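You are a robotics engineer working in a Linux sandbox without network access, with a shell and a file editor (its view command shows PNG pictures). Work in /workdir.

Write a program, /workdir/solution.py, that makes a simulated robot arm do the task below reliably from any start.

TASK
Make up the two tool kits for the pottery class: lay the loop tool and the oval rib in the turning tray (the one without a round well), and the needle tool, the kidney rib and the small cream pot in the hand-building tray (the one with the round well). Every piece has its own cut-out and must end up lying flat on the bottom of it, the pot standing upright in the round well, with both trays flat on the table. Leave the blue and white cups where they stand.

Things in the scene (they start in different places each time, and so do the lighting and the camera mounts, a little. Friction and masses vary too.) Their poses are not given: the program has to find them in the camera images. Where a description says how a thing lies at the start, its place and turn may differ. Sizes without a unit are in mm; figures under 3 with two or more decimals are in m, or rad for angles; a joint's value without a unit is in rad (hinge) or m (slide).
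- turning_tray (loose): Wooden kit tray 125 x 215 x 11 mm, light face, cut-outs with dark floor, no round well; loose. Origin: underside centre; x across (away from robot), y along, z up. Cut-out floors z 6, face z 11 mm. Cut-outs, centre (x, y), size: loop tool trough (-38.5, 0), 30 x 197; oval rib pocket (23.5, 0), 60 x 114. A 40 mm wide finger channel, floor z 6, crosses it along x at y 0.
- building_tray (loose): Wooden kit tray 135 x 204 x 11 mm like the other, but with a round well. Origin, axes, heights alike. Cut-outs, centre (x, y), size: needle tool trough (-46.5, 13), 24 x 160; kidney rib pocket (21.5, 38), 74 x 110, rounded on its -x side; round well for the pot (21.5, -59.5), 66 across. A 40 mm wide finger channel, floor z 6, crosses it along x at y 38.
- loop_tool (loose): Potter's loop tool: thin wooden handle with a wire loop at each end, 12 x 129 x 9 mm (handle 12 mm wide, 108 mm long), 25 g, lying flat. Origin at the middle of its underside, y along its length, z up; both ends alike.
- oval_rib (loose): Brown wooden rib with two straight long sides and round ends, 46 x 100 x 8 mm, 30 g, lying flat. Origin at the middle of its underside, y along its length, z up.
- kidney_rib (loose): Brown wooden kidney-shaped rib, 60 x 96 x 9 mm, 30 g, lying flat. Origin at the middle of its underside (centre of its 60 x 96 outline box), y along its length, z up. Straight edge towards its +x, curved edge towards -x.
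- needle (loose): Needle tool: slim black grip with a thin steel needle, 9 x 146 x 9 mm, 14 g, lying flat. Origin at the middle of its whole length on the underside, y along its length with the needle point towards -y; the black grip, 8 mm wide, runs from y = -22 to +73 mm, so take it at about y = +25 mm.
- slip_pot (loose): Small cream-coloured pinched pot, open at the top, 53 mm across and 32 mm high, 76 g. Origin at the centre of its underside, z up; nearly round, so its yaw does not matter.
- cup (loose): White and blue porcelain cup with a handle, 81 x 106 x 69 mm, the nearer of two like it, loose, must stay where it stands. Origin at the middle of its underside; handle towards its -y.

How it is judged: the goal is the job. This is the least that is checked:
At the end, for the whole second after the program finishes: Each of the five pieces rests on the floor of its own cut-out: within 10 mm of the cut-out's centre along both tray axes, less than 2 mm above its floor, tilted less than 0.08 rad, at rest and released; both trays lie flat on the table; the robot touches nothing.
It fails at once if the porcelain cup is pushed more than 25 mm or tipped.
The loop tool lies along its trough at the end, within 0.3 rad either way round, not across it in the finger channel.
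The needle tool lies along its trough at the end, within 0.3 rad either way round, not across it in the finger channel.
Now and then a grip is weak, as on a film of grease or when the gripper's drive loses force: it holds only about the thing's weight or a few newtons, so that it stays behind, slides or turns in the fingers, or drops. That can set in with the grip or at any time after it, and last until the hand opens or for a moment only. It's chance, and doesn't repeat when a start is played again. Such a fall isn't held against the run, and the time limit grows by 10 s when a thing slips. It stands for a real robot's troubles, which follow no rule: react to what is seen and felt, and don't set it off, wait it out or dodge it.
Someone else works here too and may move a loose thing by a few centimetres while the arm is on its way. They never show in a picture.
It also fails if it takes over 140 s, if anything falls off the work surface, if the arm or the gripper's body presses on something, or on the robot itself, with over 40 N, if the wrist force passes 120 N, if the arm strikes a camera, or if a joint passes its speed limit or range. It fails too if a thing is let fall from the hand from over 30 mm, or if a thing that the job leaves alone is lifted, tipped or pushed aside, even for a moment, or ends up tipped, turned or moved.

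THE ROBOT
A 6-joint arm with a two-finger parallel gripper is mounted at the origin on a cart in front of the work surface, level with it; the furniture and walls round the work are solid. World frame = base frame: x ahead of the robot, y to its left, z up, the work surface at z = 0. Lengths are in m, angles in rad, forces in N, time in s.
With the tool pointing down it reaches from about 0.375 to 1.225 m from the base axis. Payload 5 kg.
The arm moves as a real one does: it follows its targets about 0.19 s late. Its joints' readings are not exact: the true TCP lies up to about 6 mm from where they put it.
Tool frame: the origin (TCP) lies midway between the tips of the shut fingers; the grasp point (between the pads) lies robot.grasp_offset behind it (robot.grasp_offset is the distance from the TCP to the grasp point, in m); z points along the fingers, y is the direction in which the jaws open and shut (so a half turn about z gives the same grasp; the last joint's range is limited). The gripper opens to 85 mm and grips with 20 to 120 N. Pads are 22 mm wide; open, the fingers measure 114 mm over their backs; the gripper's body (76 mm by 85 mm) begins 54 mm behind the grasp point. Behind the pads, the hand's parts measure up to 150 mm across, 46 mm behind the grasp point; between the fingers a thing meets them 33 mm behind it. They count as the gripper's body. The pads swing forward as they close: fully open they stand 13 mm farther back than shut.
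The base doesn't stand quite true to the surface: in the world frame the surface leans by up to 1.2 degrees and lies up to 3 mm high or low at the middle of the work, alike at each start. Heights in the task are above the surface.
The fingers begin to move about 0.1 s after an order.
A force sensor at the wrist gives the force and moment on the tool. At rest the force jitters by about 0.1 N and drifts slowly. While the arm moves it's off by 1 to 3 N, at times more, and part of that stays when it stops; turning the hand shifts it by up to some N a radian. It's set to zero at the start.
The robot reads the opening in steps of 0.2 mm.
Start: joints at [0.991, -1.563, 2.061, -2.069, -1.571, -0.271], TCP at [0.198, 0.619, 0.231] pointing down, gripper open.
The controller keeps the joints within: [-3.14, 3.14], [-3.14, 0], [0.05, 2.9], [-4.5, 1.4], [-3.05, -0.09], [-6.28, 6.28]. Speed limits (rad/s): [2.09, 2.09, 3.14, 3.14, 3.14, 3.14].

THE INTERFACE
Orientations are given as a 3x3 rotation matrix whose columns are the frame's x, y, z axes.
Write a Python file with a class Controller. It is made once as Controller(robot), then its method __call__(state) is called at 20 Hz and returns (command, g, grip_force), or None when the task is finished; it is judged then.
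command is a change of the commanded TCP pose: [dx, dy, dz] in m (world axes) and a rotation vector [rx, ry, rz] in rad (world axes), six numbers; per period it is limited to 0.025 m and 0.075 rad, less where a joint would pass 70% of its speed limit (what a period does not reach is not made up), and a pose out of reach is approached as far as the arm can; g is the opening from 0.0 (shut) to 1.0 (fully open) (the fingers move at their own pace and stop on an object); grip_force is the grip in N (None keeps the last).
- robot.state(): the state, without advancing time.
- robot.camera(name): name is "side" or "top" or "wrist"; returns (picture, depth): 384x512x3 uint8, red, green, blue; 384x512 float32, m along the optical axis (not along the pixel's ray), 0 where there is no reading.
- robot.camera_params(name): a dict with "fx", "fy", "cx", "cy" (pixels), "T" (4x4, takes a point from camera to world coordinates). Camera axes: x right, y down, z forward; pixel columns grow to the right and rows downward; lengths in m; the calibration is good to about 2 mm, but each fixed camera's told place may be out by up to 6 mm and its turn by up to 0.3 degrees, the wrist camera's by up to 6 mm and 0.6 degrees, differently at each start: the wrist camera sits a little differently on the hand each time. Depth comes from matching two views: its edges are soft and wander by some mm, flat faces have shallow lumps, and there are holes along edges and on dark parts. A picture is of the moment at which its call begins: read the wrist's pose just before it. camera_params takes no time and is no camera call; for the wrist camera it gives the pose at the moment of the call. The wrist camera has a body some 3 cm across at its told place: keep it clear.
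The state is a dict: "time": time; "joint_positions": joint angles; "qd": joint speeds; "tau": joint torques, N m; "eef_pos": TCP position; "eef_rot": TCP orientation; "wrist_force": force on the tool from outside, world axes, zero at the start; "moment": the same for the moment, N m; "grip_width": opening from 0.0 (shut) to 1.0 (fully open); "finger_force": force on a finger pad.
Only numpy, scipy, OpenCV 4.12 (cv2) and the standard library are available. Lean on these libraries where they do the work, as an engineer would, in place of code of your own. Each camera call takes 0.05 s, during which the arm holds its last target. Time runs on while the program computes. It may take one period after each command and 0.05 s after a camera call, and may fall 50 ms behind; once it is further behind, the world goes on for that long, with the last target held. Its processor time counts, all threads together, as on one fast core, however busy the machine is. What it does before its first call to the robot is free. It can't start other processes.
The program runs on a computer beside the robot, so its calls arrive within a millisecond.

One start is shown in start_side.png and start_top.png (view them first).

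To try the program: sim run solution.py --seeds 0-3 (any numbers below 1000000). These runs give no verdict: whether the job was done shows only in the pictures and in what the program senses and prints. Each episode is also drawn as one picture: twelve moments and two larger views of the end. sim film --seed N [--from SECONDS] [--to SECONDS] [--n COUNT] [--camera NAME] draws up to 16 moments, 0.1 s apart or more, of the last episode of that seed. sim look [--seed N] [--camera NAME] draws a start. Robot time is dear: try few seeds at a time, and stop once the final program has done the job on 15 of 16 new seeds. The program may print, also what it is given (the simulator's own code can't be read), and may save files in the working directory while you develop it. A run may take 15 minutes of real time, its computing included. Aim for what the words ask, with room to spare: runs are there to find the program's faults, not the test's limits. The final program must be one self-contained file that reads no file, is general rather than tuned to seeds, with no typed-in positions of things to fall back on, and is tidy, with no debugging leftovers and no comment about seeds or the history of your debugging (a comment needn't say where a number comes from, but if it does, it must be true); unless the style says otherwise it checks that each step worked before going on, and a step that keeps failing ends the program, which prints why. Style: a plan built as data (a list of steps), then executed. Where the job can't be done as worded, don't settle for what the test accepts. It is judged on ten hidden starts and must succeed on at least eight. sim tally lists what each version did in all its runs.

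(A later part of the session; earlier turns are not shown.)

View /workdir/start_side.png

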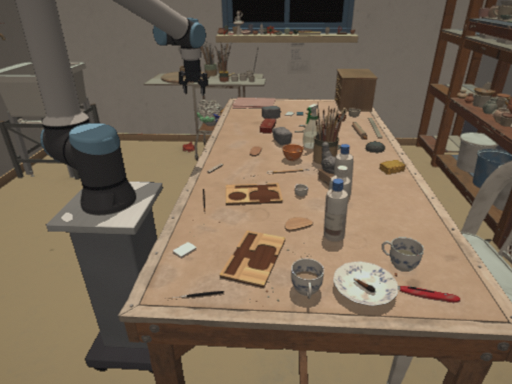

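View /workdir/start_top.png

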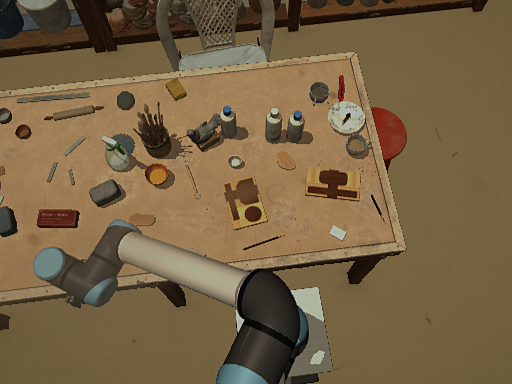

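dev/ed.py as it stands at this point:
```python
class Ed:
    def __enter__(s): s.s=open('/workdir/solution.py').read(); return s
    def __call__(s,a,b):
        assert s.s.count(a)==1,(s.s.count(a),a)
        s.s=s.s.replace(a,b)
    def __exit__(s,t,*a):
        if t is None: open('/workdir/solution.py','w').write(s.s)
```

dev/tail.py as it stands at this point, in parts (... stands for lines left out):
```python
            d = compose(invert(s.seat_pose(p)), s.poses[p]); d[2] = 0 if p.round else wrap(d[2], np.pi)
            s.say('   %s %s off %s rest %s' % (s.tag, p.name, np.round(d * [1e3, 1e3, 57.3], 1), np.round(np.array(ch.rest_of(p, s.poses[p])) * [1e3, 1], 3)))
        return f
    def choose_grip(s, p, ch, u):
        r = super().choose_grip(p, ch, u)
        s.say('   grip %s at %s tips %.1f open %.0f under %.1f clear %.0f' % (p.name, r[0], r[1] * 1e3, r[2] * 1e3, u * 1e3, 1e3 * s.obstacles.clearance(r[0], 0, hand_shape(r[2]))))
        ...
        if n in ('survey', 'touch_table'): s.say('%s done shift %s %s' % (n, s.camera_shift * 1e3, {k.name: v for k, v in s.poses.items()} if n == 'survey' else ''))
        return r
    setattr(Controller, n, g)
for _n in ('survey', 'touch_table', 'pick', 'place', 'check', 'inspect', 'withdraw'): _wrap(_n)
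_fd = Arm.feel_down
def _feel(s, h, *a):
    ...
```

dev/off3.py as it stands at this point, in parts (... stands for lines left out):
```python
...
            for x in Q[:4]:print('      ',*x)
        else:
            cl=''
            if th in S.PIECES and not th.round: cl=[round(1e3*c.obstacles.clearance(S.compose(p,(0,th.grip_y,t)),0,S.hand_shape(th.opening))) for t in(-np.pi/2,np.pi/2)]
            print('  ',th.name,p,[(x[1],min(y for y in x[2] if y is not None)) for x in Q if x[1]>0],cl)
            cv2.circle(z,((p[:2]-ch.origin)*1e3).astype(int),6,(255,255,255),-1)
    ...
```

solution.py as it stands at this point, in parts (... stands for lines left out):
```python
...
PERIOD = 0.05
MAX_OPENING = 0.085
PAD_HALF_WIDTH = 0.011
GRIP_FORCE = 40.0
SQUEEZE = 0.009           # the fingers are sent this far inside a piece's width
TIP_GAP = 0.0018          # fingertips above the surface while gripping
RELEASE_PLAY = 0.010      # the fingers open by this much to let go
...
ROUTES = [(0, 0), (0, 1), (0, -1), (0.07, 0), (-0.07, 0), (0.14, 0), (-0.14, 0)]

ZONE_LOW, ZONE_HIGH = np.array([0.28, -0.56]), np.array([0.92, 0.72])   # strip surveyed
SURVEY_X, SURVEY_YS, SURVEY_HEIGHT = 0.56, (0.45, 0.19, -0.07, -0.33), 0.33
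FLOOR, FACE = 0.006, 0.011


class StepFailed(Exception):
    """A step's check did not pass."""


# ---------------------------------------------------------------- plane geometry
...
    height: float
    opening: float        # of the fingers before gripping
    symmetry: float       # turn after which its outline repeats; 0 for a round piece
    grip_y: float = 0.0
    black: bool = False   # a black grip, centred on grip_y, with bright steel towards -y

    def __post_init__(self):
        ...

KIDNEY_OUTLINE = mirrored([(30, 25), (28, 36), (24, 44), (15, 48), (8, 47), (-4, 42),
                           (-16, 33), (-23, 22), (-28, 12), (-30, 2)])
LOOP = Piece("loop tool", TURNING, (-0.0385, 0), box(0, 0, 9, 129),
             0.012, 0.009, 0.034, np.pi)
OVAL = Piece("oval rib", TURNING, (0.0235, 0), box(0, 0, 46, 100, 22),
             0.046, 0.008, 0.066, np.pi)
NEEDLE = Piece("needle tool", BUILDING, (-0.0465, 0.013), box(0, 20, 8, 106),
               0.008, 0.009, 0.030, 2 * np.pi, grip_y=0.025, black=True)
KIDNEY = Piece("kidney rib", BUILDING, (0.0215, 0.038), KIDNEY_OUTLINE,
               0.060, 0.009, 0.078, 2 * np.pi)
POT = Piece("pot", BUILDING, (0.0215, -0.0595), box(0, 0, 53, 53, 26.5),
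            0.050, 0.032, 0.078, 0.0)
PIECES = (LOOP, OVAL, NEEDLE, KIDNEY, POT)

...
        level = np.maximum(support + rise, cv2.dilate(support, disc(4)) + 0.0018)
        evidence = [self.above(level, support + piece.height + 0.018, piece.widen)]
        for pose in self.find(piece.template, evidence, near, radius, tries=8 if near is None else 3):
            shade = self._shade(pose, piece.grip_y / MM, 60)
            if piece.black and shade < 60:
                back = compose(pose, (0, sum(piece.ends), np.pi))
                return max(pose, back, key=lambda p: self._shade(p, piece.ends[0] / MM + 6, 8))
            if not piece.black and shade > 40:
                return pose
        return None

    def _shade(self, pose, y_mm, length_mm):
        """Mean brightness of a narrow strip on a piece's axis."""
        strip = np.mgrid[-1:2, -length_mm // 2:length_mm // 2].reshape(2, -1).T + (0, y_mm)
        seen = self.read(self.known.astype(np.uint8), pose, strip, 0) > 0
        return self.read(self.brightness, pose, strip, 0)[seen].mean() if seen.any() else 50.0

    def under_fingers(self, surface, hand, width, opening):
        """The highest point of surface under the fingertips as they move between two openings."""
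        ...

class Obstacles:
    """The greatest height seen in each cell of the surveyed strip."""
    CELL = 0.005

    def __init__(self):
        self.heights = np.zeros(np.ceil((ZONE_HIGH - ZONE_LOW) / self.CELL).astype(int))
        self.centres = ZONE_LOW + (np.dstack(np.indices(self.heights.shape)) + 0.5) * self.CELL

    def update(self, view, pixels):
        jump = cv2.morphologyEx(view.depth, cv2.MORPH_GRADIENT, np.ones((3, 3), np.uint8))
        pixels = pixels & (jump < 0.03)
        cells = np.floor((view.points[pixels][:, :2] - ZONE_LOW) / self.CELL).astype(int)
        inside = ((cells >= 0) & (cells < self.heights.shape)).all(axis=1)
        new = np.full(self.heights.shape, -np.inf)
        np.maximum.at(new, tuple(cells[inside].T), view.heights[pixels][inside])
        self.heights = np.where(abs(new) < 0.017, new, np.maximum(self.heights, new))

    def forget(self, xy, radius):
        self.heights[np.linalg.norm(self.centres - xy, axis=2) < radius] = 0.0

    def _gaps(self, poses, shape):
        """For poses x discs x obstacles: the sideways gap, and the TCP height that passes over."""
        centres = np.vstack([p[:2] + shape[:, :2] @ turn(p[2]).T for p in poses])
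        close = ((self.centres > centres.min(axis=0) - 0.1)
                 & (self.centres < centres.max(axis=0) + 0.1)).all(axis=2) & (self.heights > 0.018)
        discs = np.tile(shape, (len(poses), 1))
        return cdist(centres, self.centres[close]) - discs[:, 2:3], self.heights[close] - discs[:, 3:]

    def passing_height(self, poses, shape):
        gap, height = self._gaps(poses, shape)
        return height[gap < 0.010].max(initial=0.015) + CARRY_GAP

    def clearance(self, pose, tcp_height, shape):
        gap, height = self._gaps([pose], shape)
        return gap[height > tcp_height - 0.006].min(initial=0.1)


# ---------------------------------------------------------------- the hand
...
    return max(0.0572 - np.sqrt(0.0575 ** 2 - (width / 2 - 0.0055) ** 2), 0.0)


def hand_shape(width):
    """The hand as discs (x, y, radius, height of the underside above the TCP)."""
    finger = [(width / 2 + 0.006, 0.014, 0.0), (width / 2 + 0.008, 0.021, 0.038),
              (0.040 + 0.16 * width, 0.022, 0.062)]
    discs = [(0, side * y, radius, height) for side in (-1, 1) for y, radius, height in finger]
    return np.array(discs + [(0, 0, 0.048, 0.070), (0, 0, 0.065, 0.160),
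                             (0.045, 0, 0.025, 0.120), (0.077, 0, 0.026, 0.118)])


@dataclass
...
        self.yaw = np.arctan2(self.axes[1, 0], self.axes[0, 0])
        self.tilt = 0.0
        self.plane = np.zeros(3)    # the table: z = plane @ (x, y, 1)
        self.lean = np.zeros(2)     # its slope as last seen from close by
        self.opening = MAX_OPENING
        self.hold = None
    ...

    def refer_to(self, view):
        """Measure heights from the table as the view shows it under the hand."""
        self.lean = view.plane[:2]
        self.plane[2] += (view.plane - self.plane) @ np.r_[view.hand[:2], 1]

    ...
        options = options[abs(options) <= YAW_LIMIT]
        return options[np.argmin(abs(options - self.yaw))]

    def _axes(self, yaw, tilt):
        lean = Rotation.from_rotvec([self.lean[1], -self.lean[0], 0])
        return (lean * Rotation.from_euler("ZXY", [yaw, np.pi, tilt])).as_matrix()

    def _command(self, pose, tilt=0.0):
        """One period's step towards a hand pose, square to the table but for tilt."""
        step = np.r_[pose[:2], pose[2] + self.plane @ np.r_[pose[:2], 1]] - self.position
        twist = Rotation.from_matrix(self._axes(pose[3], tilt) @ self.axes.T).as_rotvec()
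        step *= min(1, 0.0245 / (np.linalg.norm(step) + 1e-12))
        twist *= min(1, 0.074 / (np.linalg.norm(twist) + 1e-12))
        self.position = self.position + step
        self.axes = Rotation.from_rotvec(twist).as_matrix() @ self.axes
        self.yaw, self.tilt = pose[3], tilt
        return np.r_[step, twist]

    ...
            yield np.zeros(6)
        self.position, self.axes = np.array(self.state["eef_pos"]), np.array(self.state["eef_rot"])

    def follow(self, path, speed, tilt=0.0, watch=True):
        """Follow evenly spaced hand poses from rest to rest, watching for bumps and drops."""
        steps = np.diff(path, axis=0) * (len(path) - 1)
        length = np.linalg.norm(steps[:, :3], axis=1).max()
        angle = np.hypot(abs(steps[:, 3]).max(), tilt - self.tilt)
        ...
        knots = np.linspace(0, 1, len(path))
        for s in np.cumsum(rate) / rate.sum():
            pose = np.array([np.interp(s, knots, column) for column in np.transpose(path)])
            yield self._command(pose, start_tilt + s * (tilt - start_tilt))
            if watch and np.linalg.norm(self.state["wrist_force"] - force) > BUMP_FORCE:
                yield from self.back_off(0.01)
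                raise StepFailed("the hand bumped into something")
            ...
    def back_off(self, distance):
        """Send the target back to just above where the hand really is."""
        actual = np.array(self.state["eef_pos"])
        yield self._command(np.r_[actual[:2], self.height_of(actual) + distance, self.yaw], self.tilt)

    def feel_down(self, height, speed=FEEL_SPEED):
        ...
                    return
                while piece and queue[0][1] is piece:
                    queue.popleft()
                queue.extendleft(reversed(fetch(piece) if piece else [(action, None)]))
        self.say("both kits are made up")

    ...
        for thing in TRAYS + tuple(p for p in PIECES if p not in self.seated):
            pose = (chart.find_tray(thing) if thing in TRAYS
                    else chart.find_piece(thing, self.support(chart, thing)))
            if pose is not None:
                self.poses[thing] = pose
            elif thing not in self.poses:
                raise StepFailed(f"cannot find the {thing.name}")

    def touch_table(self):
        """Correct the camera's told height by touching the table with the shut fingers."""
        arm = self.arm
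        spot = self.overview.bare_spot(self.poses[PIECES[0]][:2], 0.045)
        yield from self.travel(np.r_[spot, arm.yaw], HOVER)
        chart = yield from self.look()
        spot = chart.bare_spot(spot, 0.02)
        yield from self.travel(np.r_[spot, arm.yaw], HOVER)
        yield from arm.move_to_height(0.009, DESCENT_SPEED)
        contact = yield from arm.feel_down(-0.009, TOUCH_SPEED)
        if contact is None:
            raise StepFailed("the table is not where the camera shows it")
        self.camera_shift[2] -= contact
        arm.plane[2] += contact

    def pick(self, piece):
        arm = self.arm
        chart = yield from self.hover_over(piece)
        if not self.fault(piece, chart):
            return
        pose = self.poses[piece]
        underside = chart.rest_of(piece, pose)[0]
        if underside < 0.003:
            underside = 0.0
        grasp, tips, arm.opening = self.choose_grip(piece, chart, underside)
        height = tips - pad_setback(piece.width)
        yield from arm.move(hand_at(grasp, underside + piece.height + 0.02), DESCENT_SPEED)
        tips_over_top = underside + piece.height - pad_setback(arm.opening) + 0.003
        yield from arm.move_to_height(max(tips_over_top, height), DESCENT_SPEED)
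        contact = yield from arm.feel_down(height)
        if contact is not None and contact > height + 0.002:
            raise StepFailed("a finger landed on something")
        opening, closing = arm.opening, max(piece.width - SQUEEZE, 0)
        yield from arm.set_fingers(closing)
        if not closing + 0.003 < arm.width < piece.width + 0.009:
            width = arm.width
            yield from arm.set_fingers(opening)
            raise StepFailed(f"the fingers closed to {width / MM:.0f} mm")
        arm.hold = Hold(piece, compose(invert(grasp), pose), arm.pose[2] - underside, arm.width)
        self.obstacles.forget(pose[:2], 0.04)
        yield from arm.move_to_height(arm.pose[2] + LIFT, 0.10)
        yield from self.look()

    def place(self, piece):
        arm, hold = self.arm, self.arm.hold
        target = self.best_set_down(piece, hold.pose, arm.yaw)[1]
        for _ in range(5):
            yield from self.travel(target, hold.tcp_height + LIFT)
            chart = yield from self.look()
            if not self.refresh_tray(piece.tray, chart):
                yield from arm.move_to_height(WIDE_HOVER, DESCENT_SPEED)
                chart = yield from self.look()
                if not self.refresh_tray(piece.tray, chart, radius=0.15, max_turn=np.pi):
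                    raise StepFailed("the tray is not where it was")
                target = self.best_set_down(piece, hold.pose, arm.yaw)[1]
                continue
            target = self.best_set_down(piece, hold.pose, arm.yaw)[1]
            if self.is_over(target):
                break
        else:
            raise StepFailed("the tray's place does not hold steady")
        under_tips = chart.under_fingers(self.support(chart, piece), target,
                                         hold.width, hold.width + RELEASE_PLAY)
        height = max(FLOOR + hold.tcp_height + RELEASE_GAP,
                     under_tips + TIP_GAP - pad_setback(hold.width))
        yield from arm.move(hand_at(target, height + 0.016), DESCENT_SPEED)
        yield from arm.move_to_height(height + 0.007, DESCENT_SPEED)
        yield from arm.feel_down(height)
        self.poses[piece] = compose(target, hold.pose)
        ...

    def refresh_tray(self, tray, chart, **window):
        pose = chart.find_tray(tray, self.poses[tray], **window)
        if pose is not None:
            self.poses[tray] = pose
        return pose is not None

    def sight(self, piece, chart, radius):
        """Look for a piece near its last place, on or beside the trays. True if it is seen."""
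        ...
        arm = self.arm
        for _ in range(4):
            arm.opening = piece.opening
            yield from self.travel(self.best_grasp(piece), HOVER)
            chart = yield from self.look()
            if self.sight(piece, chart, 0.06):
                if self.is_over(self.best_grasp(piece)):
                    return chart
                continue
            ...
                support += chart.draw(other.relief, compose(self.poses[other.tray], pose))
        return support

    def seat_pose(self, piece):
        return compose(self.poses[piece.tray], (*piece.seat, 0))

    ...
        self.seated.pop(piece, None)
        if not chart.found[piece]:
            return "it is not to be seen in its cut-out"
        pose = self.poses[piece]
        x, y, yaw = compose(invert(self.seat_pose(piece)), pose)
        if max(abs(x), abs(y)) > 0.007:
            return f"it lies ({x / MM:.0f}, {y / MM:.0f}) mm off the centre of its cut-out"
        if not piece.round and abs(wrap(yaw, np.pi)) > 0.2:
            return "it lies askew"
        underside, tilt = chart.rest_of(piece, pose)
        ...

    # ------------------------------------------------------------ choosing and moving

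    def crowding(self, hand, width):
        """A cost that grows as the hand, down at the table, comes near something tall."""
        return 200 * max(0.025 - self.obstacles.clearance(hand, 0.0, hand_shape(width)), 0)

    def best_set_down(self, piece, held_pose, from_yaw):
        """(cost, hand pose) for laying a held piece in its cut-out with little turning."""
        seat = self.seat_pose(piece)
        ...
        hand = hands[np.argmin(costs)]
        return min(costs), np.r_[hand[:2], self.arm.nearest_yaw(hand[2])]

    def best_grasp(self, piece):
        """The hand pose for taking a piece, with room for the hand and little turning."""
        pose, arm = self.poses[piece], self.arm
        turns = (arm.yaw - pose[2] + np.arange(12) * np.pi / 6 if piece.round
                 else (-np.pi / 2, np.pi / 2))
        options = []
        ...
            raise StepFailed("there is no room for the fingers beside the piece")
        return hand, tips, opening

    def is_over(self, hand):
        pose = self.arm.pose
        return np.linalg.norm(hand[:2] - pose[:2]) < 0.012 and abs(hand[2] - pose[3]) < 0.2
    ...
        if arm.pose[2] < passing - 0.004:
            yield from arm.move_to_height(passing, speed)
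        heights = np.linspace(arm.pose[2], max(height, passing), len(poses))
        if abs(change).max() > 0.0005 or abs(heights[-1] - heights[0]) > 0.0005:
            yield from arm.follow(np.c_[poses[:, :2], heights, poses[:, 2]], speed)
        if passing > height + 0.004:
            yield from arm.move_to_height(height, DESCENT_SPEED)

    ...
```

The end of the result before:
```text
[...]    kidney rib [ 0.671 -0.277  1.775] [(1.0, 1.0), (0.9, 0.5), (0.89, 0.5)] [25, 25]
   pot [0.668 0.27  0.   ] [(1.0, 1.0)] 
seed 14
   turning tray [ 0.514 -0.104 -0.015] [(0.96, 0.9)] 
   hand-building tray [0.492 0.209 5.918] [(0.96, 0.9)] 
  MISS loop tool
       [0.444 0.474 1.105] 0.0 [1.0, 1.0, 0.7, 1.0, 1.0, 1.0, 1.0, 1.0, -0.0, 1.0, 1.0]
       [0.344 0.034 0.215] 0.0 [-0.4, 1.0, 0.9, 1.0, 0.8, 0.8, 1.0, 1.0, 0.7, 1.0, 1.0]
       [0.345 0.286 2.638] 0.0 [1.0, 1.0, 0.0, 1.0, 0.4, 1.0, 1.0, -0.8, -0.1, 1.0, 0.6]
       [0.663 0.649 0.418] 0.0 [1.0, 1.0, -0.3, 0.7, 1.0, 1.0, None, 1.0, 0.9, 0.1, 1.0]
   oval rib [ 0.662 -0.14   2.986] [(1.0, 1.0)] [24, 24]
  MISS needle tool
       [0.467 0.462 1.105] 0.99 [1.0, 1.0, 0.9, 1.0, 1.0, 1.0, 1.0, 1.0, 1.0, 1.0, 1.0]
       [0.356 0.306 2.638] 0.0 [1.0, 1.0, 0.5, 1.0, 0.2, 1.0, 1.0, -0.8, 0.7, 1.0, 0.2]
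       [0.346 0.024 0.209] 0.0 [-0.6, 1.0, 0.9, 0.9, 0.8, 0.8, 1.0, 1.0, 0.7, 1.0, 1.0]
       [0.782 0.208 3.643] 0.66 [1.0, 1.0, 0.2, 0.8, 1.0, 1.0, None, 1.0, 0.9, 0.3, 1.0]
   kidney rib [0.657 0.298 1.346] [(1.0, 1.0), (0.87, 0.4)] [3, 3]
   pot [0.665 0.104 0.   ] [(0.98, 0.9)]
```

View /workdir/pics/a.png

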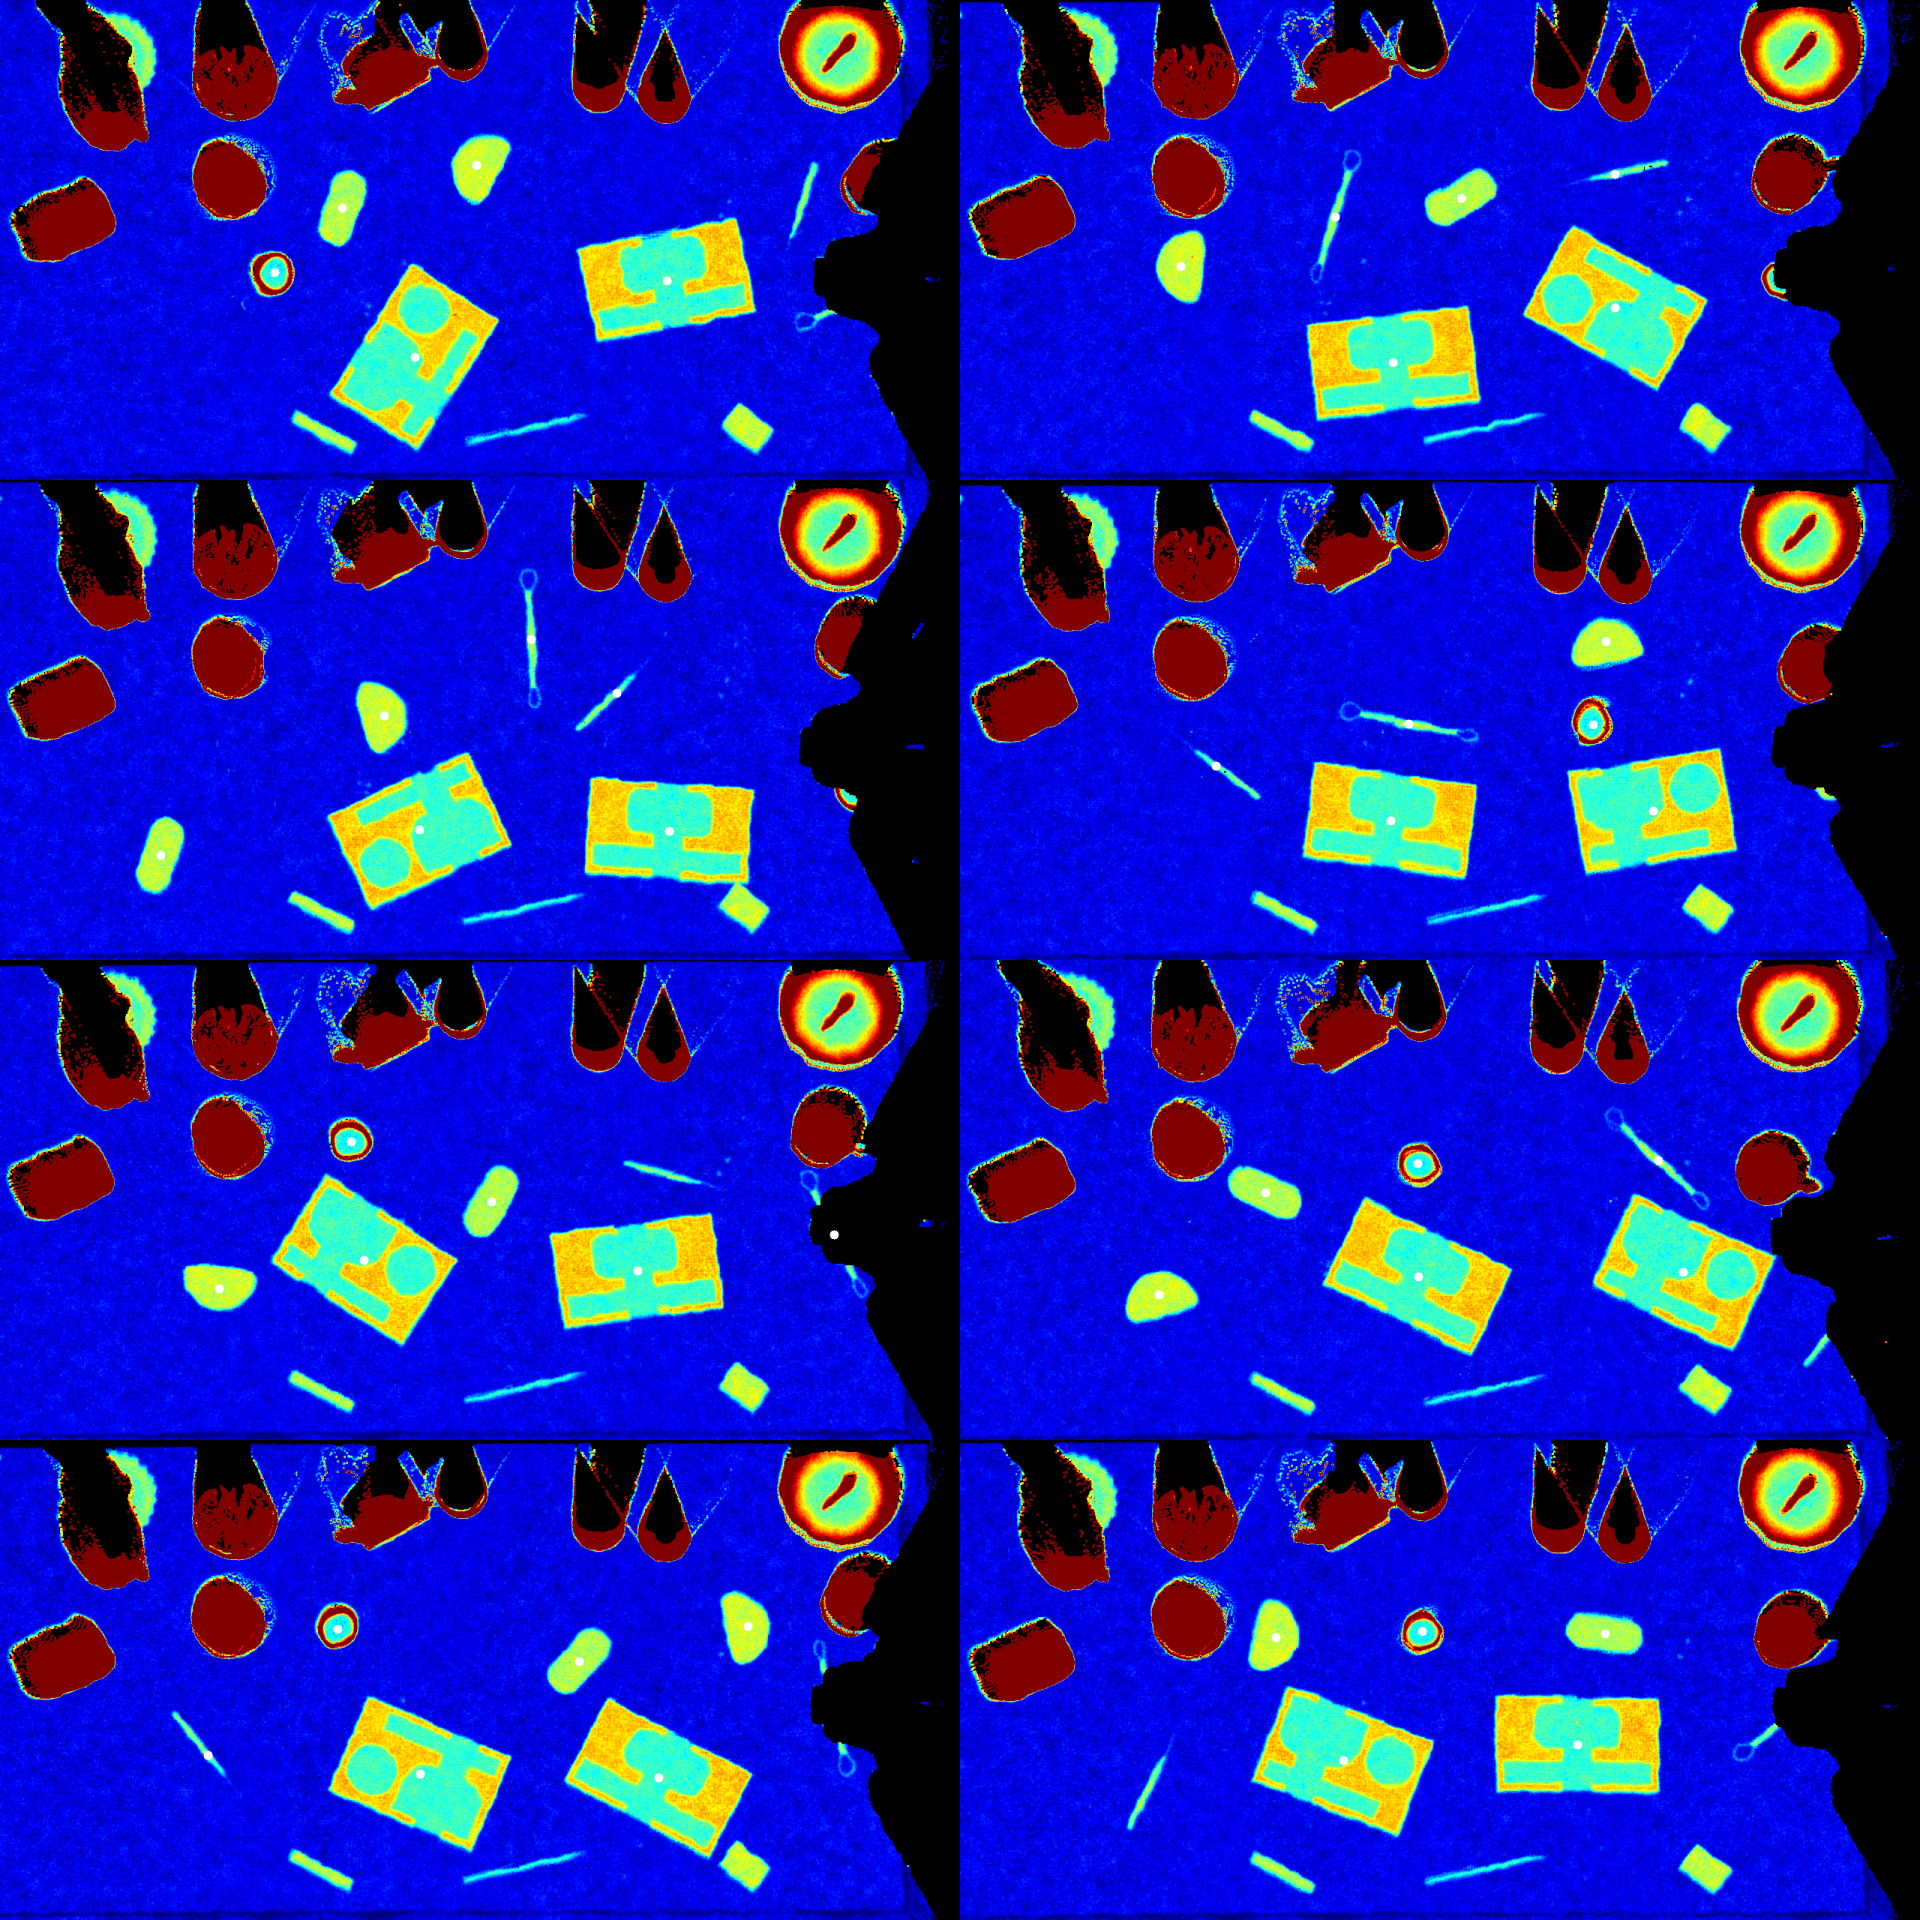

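```bash
cd /workdir/dev; python3 - <<'E'
from ed import Ed
with Ed() as r:
    r('(0.45, 0.19, -0.07, -0.33)','(0.47, 0.23, -0.01, -0.25, -0.49)')
    r('box(0, 0, 9, 129)','box(0, 0, 9, 132)')
    r('''    """A step's check did not pass."""
''','''    """A step's check did not pass. remedy lists steps to run before it is tried again."""

    def __init__(self, reason, remedy=()):
        super().__init__(reason)
        self.remedy = list(remedy)
''')
    r('''queue.extendleft(reversed(fetch(piece) if piece else [(action, None)]))''','''retry = fetch(piece) if piece else [(action, None)]
                queue.extendleft(reversed(failure.remedy + retry))''')
    r('''            shade = self._shade(pose, piece.grip_y / MM, 60)
            if piece.black and shade < 60:
                back = compose(pose, (0, sum(piece.ends), np.pi))
                return max(pose, back, key=lambda p: self._shade(p, piece.ends[0] / MM + 6, 8))
            if not piece.black and shade > 40:
                return pose
        return None

    def _shade(self, pose, y_mm, length_mm):
        """Mean brightness of a narrow strip on a piece's axis."""
        strip = np.mgrid[-1:2, -length_mm // 2:length_mm // 2].reshape(2, -1).T + (0, y_mm)
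        seen = self.read(self.known.astype(np.uint8), pose, strip, 0) > 0
        return self.read(self.brightness, pose, strip, 0)[seen].mean() if seen.any() else 50.0
''','''            if not piece.black:
                return pose
            if self._darkest(pose, piece.grip_y / MM, 60) < BLACK:
                back = compose(pose, (0, sum(piece.ends), np.pi))
                return max(pose, back, key=lambda p: self._darkest(p, piece.ends[0] / MM + 6, 12))
        return None

    def _darkest(self, pose, y_mm, length_mm):
        """Brightness of the darkest line along a stretch of a rod, give or take 4 mm sideways."""
        strip = np.mgrid[-4:5, -length_mm // 2:length_mm // 2].reshape(2, -1).T + (0, y_mm)
        brightness = np.where(self.known, self.brightness, 0)   # depth has its holes on dark parts
        return self.read(brightness, pose, strip, 0).reshape(9, -1).min(axis=0).mean()
''')
    r('''FLOOR, FACE = 0.006, 0.011
''','''FLOOR, FACE = 0.006, 0.011
BLACK = 65                # brightness, out of 255, below which a part counts as black
''')
    r('CELL = 0.005','CELL = 0.003')
    r('''    def clearance(self, pose, tcp_height, shape):
        gap, height = self._gaps([pose], shape)
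        return gap[height > tcp_height - 0.006].min(initial=0.1)
''','''    def clearance(self, poses, tcp_height, shape):
        gap, height = self._gaps(poses, shape)
        return gap[height > tcp_height - 0.006].min(initial=0.1)
''')
    r('''        centres = np.vstack([p[:2] + shape[:, :2] @ turn(p[2]).T for p in poses])
        close = ((self.centres > centres.min(axis=0) - 0.1)
                 & (self.centres < centres.max(axis=0) + 0.1)).all(axis=2) & (self.heights > 0.018)
        discs = np.tile(shape, (len(poses), 1))
        return cdist(centres, self.centres[close]) - discs[:, 2:3], self.heights[close] - discs[:, 3:]
''','''        centres = np.vstack([p[:2] + shape[:, :2] @ turn(p[2]).T for p in poses])
        xy = self.tall[:, :2]
        close = ((xy > centres.min(axis=0) - 0.1) & (xy < centres.max(axis=0) + 0.1)).all(axis=1)
        discs = np.tile(shape, (len(poses), 1))
        return cdist(centres, xy[close]) - discs[:, 2:3], self.tall[close, 2] - discs[:, 3:]
''')
    r('''self.CELL

    def update''','''self.CELL
        self.tall = np.zeros((0, 3))    # (x, y, height) of the cells that stand above the trays

    def update''')
    r('''        self.heights = np.where(abs(new) < 0.017, new, np.maximum(self.heights, new))

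    def forget(self, xy, radius):
        self.heights[np.linalg.norm(self.centres - xy, axis=2) < radius] = 0.0
''','''        self._keep(np.where(abs(new) < 0.017, new, np.maximum(self.heights, new)))

    def forget(self, xy, radius):
        self._keep(self.heights * (np.linalg.norm(self.centres - xy, axis=2) > radius))

    def _keep(self, heights):
        self.heights = heights
        self.tall = np.c_[self.centres[heights > 0.018], heights[heights > 0.018]]
''')
    r('''        self.obstacles.forget(pose[:2], 0.04)
''','')
    r('''        if pose is not None:
            self.poses[piece] = pose
        chart.found''','''        if pose is not None:
            self.poses[piece] = pose
            if piece.round:     # the piece in question is no obstacle
                self.obstacles.forget(pose[:2], 0.04)
        chart.found''') if False else None
    # hand shape with lean
    r('''def hand_shape(width):
    """The hand as discs (x, y, radius, height of the underside above the TCP)."""
''','''def hand_shape(width, lean=0.0):
    """The hand, leaning towards its x, as discs (x, y, radius, underside above the TCP)."""
''')
    r('''    return np.array(discs + [(0, 0, 0.048, 0.070), (0, 0, 0.065, 0.160),
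                             (0.045, 0, 0.025, 0.120), (0.077, 0, 0.026, 0.118)])
''','''    discs = np.array(discs + [(0, 0, 0.048, 0.070), (0, 0, 0.065, 0.160),
                              (0.045, 0, 0.025, 0.120), (0.077, 0, 0.026, 0.118)])
    discs[:, [0, 3]] = discs[:, [0, 3]] @ turn(lean)
    discs[:, 3] -= discs[:, 2] * np.sin(lean)
    return discs
''')
    # tilt is kept unless given
    r('''    def _command(self, pose, tilt=0.0):
        """One period's step towards a hand pose, square to the table but for tilt."""
''','''    def _command(self, pose):
        """One period's step towards a hand pose, square to the table but for self.tilt."""
''')
    r('self._axes(pose[3], tilt) @','self._axes(pose[3]) @')
    r('''    def _axes(self, yaw, tilt):
        lean = Rotation.from_rotvec([self.lean[1], -self.lean[0], 0])
        return (lean * Rotation.from_euler("ZXY", [yaw, np.pi, tilt])).as_matrix()
''','''    def _axes(self, yaw):
        table = Rotation.from_rotvec([self.slope[1], -self.slope[0], 0])
        return (table * Rotation.from_euler("ZXY", [yaw, np.pi, self.tilt])).as_matrix()
''')
    r('self.lean = np.zeros(2)     #','self.slope = np.zeros(2)    #')
    r('self.lean = view.plane[:2]','self.slope = view.plane[:2]')
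    r('self.yaw, self.tilt = pose[3], tilt','self.yaw = pose[3]')
    r('''speed, tilt=0.0, watch=True):
        """Follow evenly spaced hand poses from rest to rest, watching for bumps and drops."""
''','''speed, tilt=None, watch=True):
        """Follow evenly spaced hand poses from rest to rest, watching for bumps and drops."""
        tilt = self.tilt if tilt is None else tilt
''')
    r('''            yield self._command(pose, start_tilt + s * (tilt - start_tilt))
''','''            self.tilt = start_tilt + s * (tilt - start_tilt)
            yield self._command(pose)
''')
    r("distance, self.yaw], self.tilt)","distance, self.yaw])")
    r('''        if abs(change).max() > 0.0005 or abs(heights[-1] - heights[0]) > 0.0005:
            yield from arm.follow(np.c_[poses[:, :2], heights, poses[:, 2]], speed)
''','''        if max(*abs(change), abs(heights[-1] - heights[0]), abs(arm.tilt)) > 0.0005:
            yield from arm.follow(np.c_[poses[:, :2], heights, poses[:, 2]], speed, tilt=0.0)
''')
    r('arm.move_to_height(0.009, DESCENT_SPEED)','arm.move_to_height(0.011, DESCENT_SPEED)')
    r('feel_down(-0.009, TOUCH_SPEED)','feel_down(-0.010, TOUCH_SPEED)')
    # pick
    r('''        pose = self.poses[piece]
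        underside = chart.rest_of(piece, pose)[0]
        if underside < 0.003:
            underside = 0.0
        grasp, tips, arm.opening = self.choose_grip(piece, chart, underside)
''','''        pose, underside = self.poses[piece], self.underside(piece, chart)
        grip = self.choose_grip(piece, pose, underside, chart, self.surroundings(piece, chart))
        if grip is None:
            raise StepFailed("there is no room for the hand", remedy=[("nudge", piece)])
        grasp, tips, arm.opening = grip
''')
    r('''        if not closing + 0.003 < arm.width < piece.width + 0.009:
            width = arm.width
            yield from arm.set_fingers(opening)
            raise StepFailed(f"the fingers closed to {width / MM:.0f} mm")
''','''        width, force = arm.width, arm.state["finger_force"]
        if not closing + 0.003 < width < piece.width + 0.009 or force < WEAK_GRIP:
            yield from arm.set_fingers(opening)
            raise StepFailed(f"poor grip: {width / MM:.0f} mm wide, {force:.0f} N")
''')
    r('''        yield from self.look()

    def place''','''        yield from self.look()
        if arm.state["finger_force"] < WEAK_GRIP:
            raise StepFailed("the grip has gone weak")

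    def nudge(self, piece):
        """Push a hemmed-in piece into the open with the shut fingers, leaning over it."""
        arm = self.arm
        chart = yield from self.hover_over(piece)
        underside = self.underside(piece, chart)
        start, end = self.choose_push(piece, underside, chart)
        height = underside + TIP_GAP + PAD_HALF_WIDTH * np.sin(NUDGE_LEAN)
        arm.opening = 0.0
        yield from self.travel(compose(end, (0.02, 0, 0)), HOVER)
        start[2] = end[2] = arm.yaw
        yield from arm.move(arm.pose, tilt=-NUDGE_LEAN)
        yield from arm.move(hand_at(start, height + piece.height + 0.015), DESCENT_SPEED)
        yield from arm.move_to_height(height + piece.height + 0.002, DESCENT_SPEED)
        if (yield from arm.feel_down(height)) is not None:
            raise StepFailed("the fingers landed on something")
        self.poses[piece] = self.poses[piece] + np.r_[turn(end[2])[:, 0] * NUDGE, 0]
        yield from arm.move(hand_at(end, height), 0.04)
        yield from arm.settle()
        yield from arm.move(hand_at(compose(end, (-0.006, 0, 0)), height + 0.002), 0.04)
        yield from arm.move_to_height(HOVER, DESCENT_SPEED)
        yield from arm.move(hand_at(compose(end, (0.02, 0, 0)), HOVER), tilt=0.0)

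    def place''')
    r('''            yield from self.travel(self.best_grasp(piece), HOVER)
''','''            yield from self.travel(self.lookout(piece), HOVER)
''')
    r('''if self.is_over(self.best_grasp(piece)):''','''if self.is_over(self.lookout(piece)):''')
    r('''    def seat_pose(''','''    def surroundings(self, piece, chart):
        """The heights of everything round a piece that is bigger than a crumb."""
        support = self.support(chart, piece)
        own = cv2.dilate(chart.draw(piece.relief, self.poses[piece]), disc(7 + 4 * piece.round)) > 0
        others = chart.known & ~own & (chart.heights > support + 0.0055)
        return np.maximum(support, cv2.erode(chart.heights * others, disc(1)))

    def underside(self, piece, chart):
        height = chart.rest_of(piece, self.poses[piece])[0]
        return height if height > 0.003 else 0.0

    def seat_pose(''')
    s=r.s;a=s.index('    def crowding');b=s.index('    def best_set_down')
    r.s=s[:a]+'''    def room(self, hand, width, height=0.0):
        """The gap between the hand and the nearest tall thing that is not between its fingers."""
        return self.obstacles.clearance([hand], height, hand_shape(width), spare=hand[:2])

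    def crowding(self, hand, width):
        """A cost that grows as the hand, down at the table, comes near something tall."""
        return 200 * max(0.025 - self.room(hand, width), 0)

'''+s[b:]
    r('''    def _gaps(self, poses, shape):''','''    def _gaps(self, poses, shape, spare=None):''')
    r('''        discs = np.tile(shape''','''        if spare is not None:   # the pot that is to be handled is no obstacle
            close &= (np.linalg.norm(xy - spare, axis=1) > 0.042) | (self.tall[:, 2] > 0.045)
        discs = np.tile(shape''')
    r('''tcp_height, shape):
        gap, height = self._gaps(poses, shape)''','''tcp_height, shape, spare):
        gap, height = self._gaps(poses, shape, spare)''')
    r('''    def best_grasp(self, piece):
        """The hand pose for taking a piece, with room for the hand and little turning."""
        pose, arm = self.poses[piece], self.arm
''','''    def best_grasp(self, piece, pose):
        """The hand pose for taking a piece, with room for the hand and little turning."""
        arm = self.arm
''')
    s=r.s;a=s.index('    def choose_grip');b=s.index('    def is_over')
    r.s=s[:a]+'''    def lookout(self, piece):
        """The hand pose nearest to the grasp at which the hovering hand has ample room."""
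        grasp = self.best_grasp(piece, self.poses[piece])
        hands = [grasp] + [grasp + (reach * np.cos(a), reach * np.sin(a), 0)
                           for reach in (0.012, 0.025, 0.04) for a in np.arange(8) * np.pi / 4]
        return max(hands, key=lambda hand: min(self.room(hand, piece.opening, HOVER), 0.012))

    def choose_grip(self, piece, pose, underside, chart, surroundings):
        """(hand pose, fingertip height, opening) with the pads far down the piece, or None."""
        centred, lowest = self.best_grasp(piece, pose), underside + (0.008 if piece.round else 0.0)
        options = []
        for shift in (s for s in GRIP_SHIFTS if abs(s) <= piece.max_shift):
            for opening in (piece.opening, piece.width + 0.007):
                hand = compose(centred, (shift, 0, 0))
                floor = max(chart.under_fingers(surroundings, hand, piece.width, opening), lowest)
                bite = underside + piece.height - floor - TIP_GAP
                if bite > 0.002 and self.room(hand, opening) > MIN_ROOM:
                    cost = floor + 0.08 * abs(shift) + 0.001 * (opening < piece.opening)
                    options.append((cost, (hand, floor + TIP_GAP, opening)))
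        return min(options, key=lambda option: option[0])[1] if options else None

    def choose_push(self, piece, underside, chart):
        """The fingertips' first and last pose in the free push that best opens up a piece."""
        pose, surroundings = self.poses[piece], self.surroundings(piece, chart)
        middle = compose(pose, (0, np.mean(piece.ends), 0))
        body = np.c_[GRID_X[piece.outline], GRID_Y[piece.outline] - np.mean(piece.ends) / MM]
        tips = np.mgrid[-13:14, -9:10].reshape(2, -1).T
        shape = hand_shape(0.0, NUDGE_LEAN)
        options = []
        for angle in np.arange(24) * np.pi / 12:
            along, across = (body @ turn(angle)).T
            back = along[abs(across) < 8].min() * MM - PAD_HALF_WIDTH
            start, end = (compose(compose(middle, (0, 0, angle)), (back + d, 0, 0))
                          for d in (-0.005, NUDGE))
            move = np.r_[turn(start[2])[:, 0] * NUDGE, 0]
            highest = max(chart.read(surroundings, start, tips, 0).max(),
                          *(chart.read(surroundings, middle + share * move, body[::5], 0).max()
                            for share in (0.5, 1.0)))
            goal = pose + move
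            if (highest < underside + 0.002 and np.hypot(*goal[:2]) > MIN_REACH
                    and self.obstacles.clearance([start, end], 0.008, shape, pose[:2]) > MIN_ROOM):
                free = self.choose_grip(piece, goal, underside, chart, surroundings) is not None
                room = self.room(self.best_grasp(piece, goal), piece.opening)
                options.append((free + min(room, 0.03) + 0.1 * back, start, end))
        if not options:
            raise StepFailed("there is no way to push the piece clear")
        return max(options, key=lambda option: option[0])[1:]

'''+s[b:]
    r('''    grip_y: float = 0.0
''','''    max_shift: float      # how far along it the grip may be moved
    grip_y: float = 0.0
''')
    r('0.012, 0.009, 0.034, np.pi)','0.012, 0.009, 0.034, np.pi, 0.025)')
    r('0.046, 0.008, 0.066, np.pi)','0.046, 0.008, 0.066, np.pi, 0.015)')
    r('2 * np.pi, grip_y','2 * np.pi, 0.025, grip_y')
    r('0.078, 2 * np.pi)','0.078, 2 * np.pi, 0.007)')
    r('0.078, 0.0)','0.078, 0.0, 0.0)')
    r('''GRIP_FORCE = 40.0
''','''GRIP_FORCE, WEAK_GRIP = 40.0, 20.0
GRIP_SHIFTS = (0, -0.007, 0.007, -0.015, 0.015, -0.025, 0.025)
MIN_ROOM = 0.004          # between the hand and anything tall
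NUDGE, NUDGE_LEAN = 0.030, 0.45
''')
E
python3 - <<'E'
s=open('tail.py').read()
a=s.index('    def choose_grip');b=s.index('def _wrap')
s=s[:a]+'''    def choose_grip(s, p, pose, u, ch, su):
        r = super().choose_grip(p, pose, u, ch, su)
        if r and s.tag[:4] == 'pick': s.say('   grip %s at %s tips %.1f open %.0f under %.1f clear %.0f' % (p.name, r[0], r[1] * 1e3, r[2] * 1e3, u * 1e3, 1e3 * s.room(r[0], r[2])))
        return r
    def choose_push(s, p, u, ch):
        r = super().choose_push(p, u, ch); s.say('   push %s %s from %s' % (*r, s.poses[p])); return r
'''+s[b:]
s=s.replace("'pick', 'place'","'pick', 'nudge', 'place'")
open('tail.py','w').write(s)
E
cd ..; sed -i 's/c.obstacles.clearance(S.compose(p,(0,th.grip_y,t)),0,S.hand_shape(th.opening))/c.room(S.compose(p,(0,th.grip_y,t)),th.opening)/' dev/off3.py; python3 dev/off3.py 1 2 5 6 7 8 9 10 11 12 13 14 | grep 'seed\|needle\|kidney\|loop'
```

```text
seed 1
  MISS loop tool
  MISS needle tool
   kidney rib [0.699 0.084 4.255] [(0.98, 0.9), (0.85, 0.4)] [64, 35]
seed 2
   loop tool [0.63  0.22  1.273] [(0.99, 0.9)] [71, 100]
   needle tool [ 0.687 -0.153  3.365] [(0.97, 0.8)] [0, 0]
   kidney rib [0.565 0.426 4.631] [(1.0, 1.0), (0.87, 0.5)] [50, 50]
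seed 5
   loop tool [0.707 0.011 1.62 ] [(0.99, 1.0)] [36, 43]
   needle tool [ 0.636 -0.102  0.759] [(0.98, 0.8)] [63, 100]
   kidney rib [0.606 0.208 1.816] [(1.0, 1.0)] [100, 100]
seed 6
   loop tool [0.595 0.121 2.94 ] [(0.99, 1.0)] [100, 100]
   needle tool [0.539 0.378 2.501] [(0.98, 0.9)] [76, 76]
   kidney rib [ 0.704 -0.141  3.294] [(0.99, 0.9)] [-5, -5]
seed 7
   loop tool [0.682 0.079 2.088] [(0.99, 0.9), (0.78, 0.3)] [39, 100]
   needle tool [0.566 0.328 7.59 ] [(0.95, 0.6)] [68, 68]
   kidney rib [ 0.473 -0.318  1.056] [(1.0, 1.0), (0.89, 0.6), (0.88, 0.5)] [97, 100]
seed 8
   loop tool [0.465 0.366 2.448] [(0.99, 1.0)] [100, 100]
   needle tool [ 0.51  -0.324  7.362] [(0.97, 0.9)] [100, 100]
   kidney rib [ 0.708 -0.023  3.83 ] [(1.0, 1.0), (0.89, 0.7), (0.88, 0.5)] [27, -3]
seed 9
   loop tool [ 0.553 -0.393  2.009] [(0.54, 1.0)] [44, 44]
  MISS needle tool
   kidney rib [0.481 0.427 6.17 ] [(1.0, 1.0), (0.89, 0.6)] [78, 78]
seed 10
   loop tool [ 0.653 -0.211  2.393] [(0.99, 1.0), (0.81, 0.4)] [24, 50]
  MISS needle tool
   kidney rib [0.474 0.455 3.399] [(1.0, 1.0)] [91, 91]
seed 11
   loop tool [0.538 0.118 2.933] [(0.98, 0.9)] [100, 100]
  MISS needle tool
   kidney rib [0.431 0.484 0.209] [(1.0, 1.0), (0.86, 0.4)] [100, 100]
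seed 12
   loop tool [ 0.586 -0.398  1.106] [(0.51, 1.0)] [25, 25]
   needle tool [0.549 0.299 1.359] [(0.97, 0.7)] [94, 94]
   kidney rib [ 0.685 -0.212  2.543] [(0.99, 1.0), (0.85, 0.3), (0.82, 0.3)] [5, 23]
seed 13
   loop tool [ 0.564 -0.391  1.797] [(0.52, 0.9)] [48, 48]
   needle tool [0.499 0.442 5.389] [(0.98, 0.8)] [76, 76]
   kidney rib [ 0.671 -0.277  1.775] [(1.0, 1.0), (0.9, 0.5), (0.89, 0.5)] [27, 27]
seed 14
  MISS loop tool
   needle tool [0.467 0.462 1.105] [(0.99, 0.9), (0.66, 0.2)] [100, 100]
   kidney rib [0.657 0.298 1.346] [(1.0, 1.0), (0.87, 0.4)] [1, 1]
```

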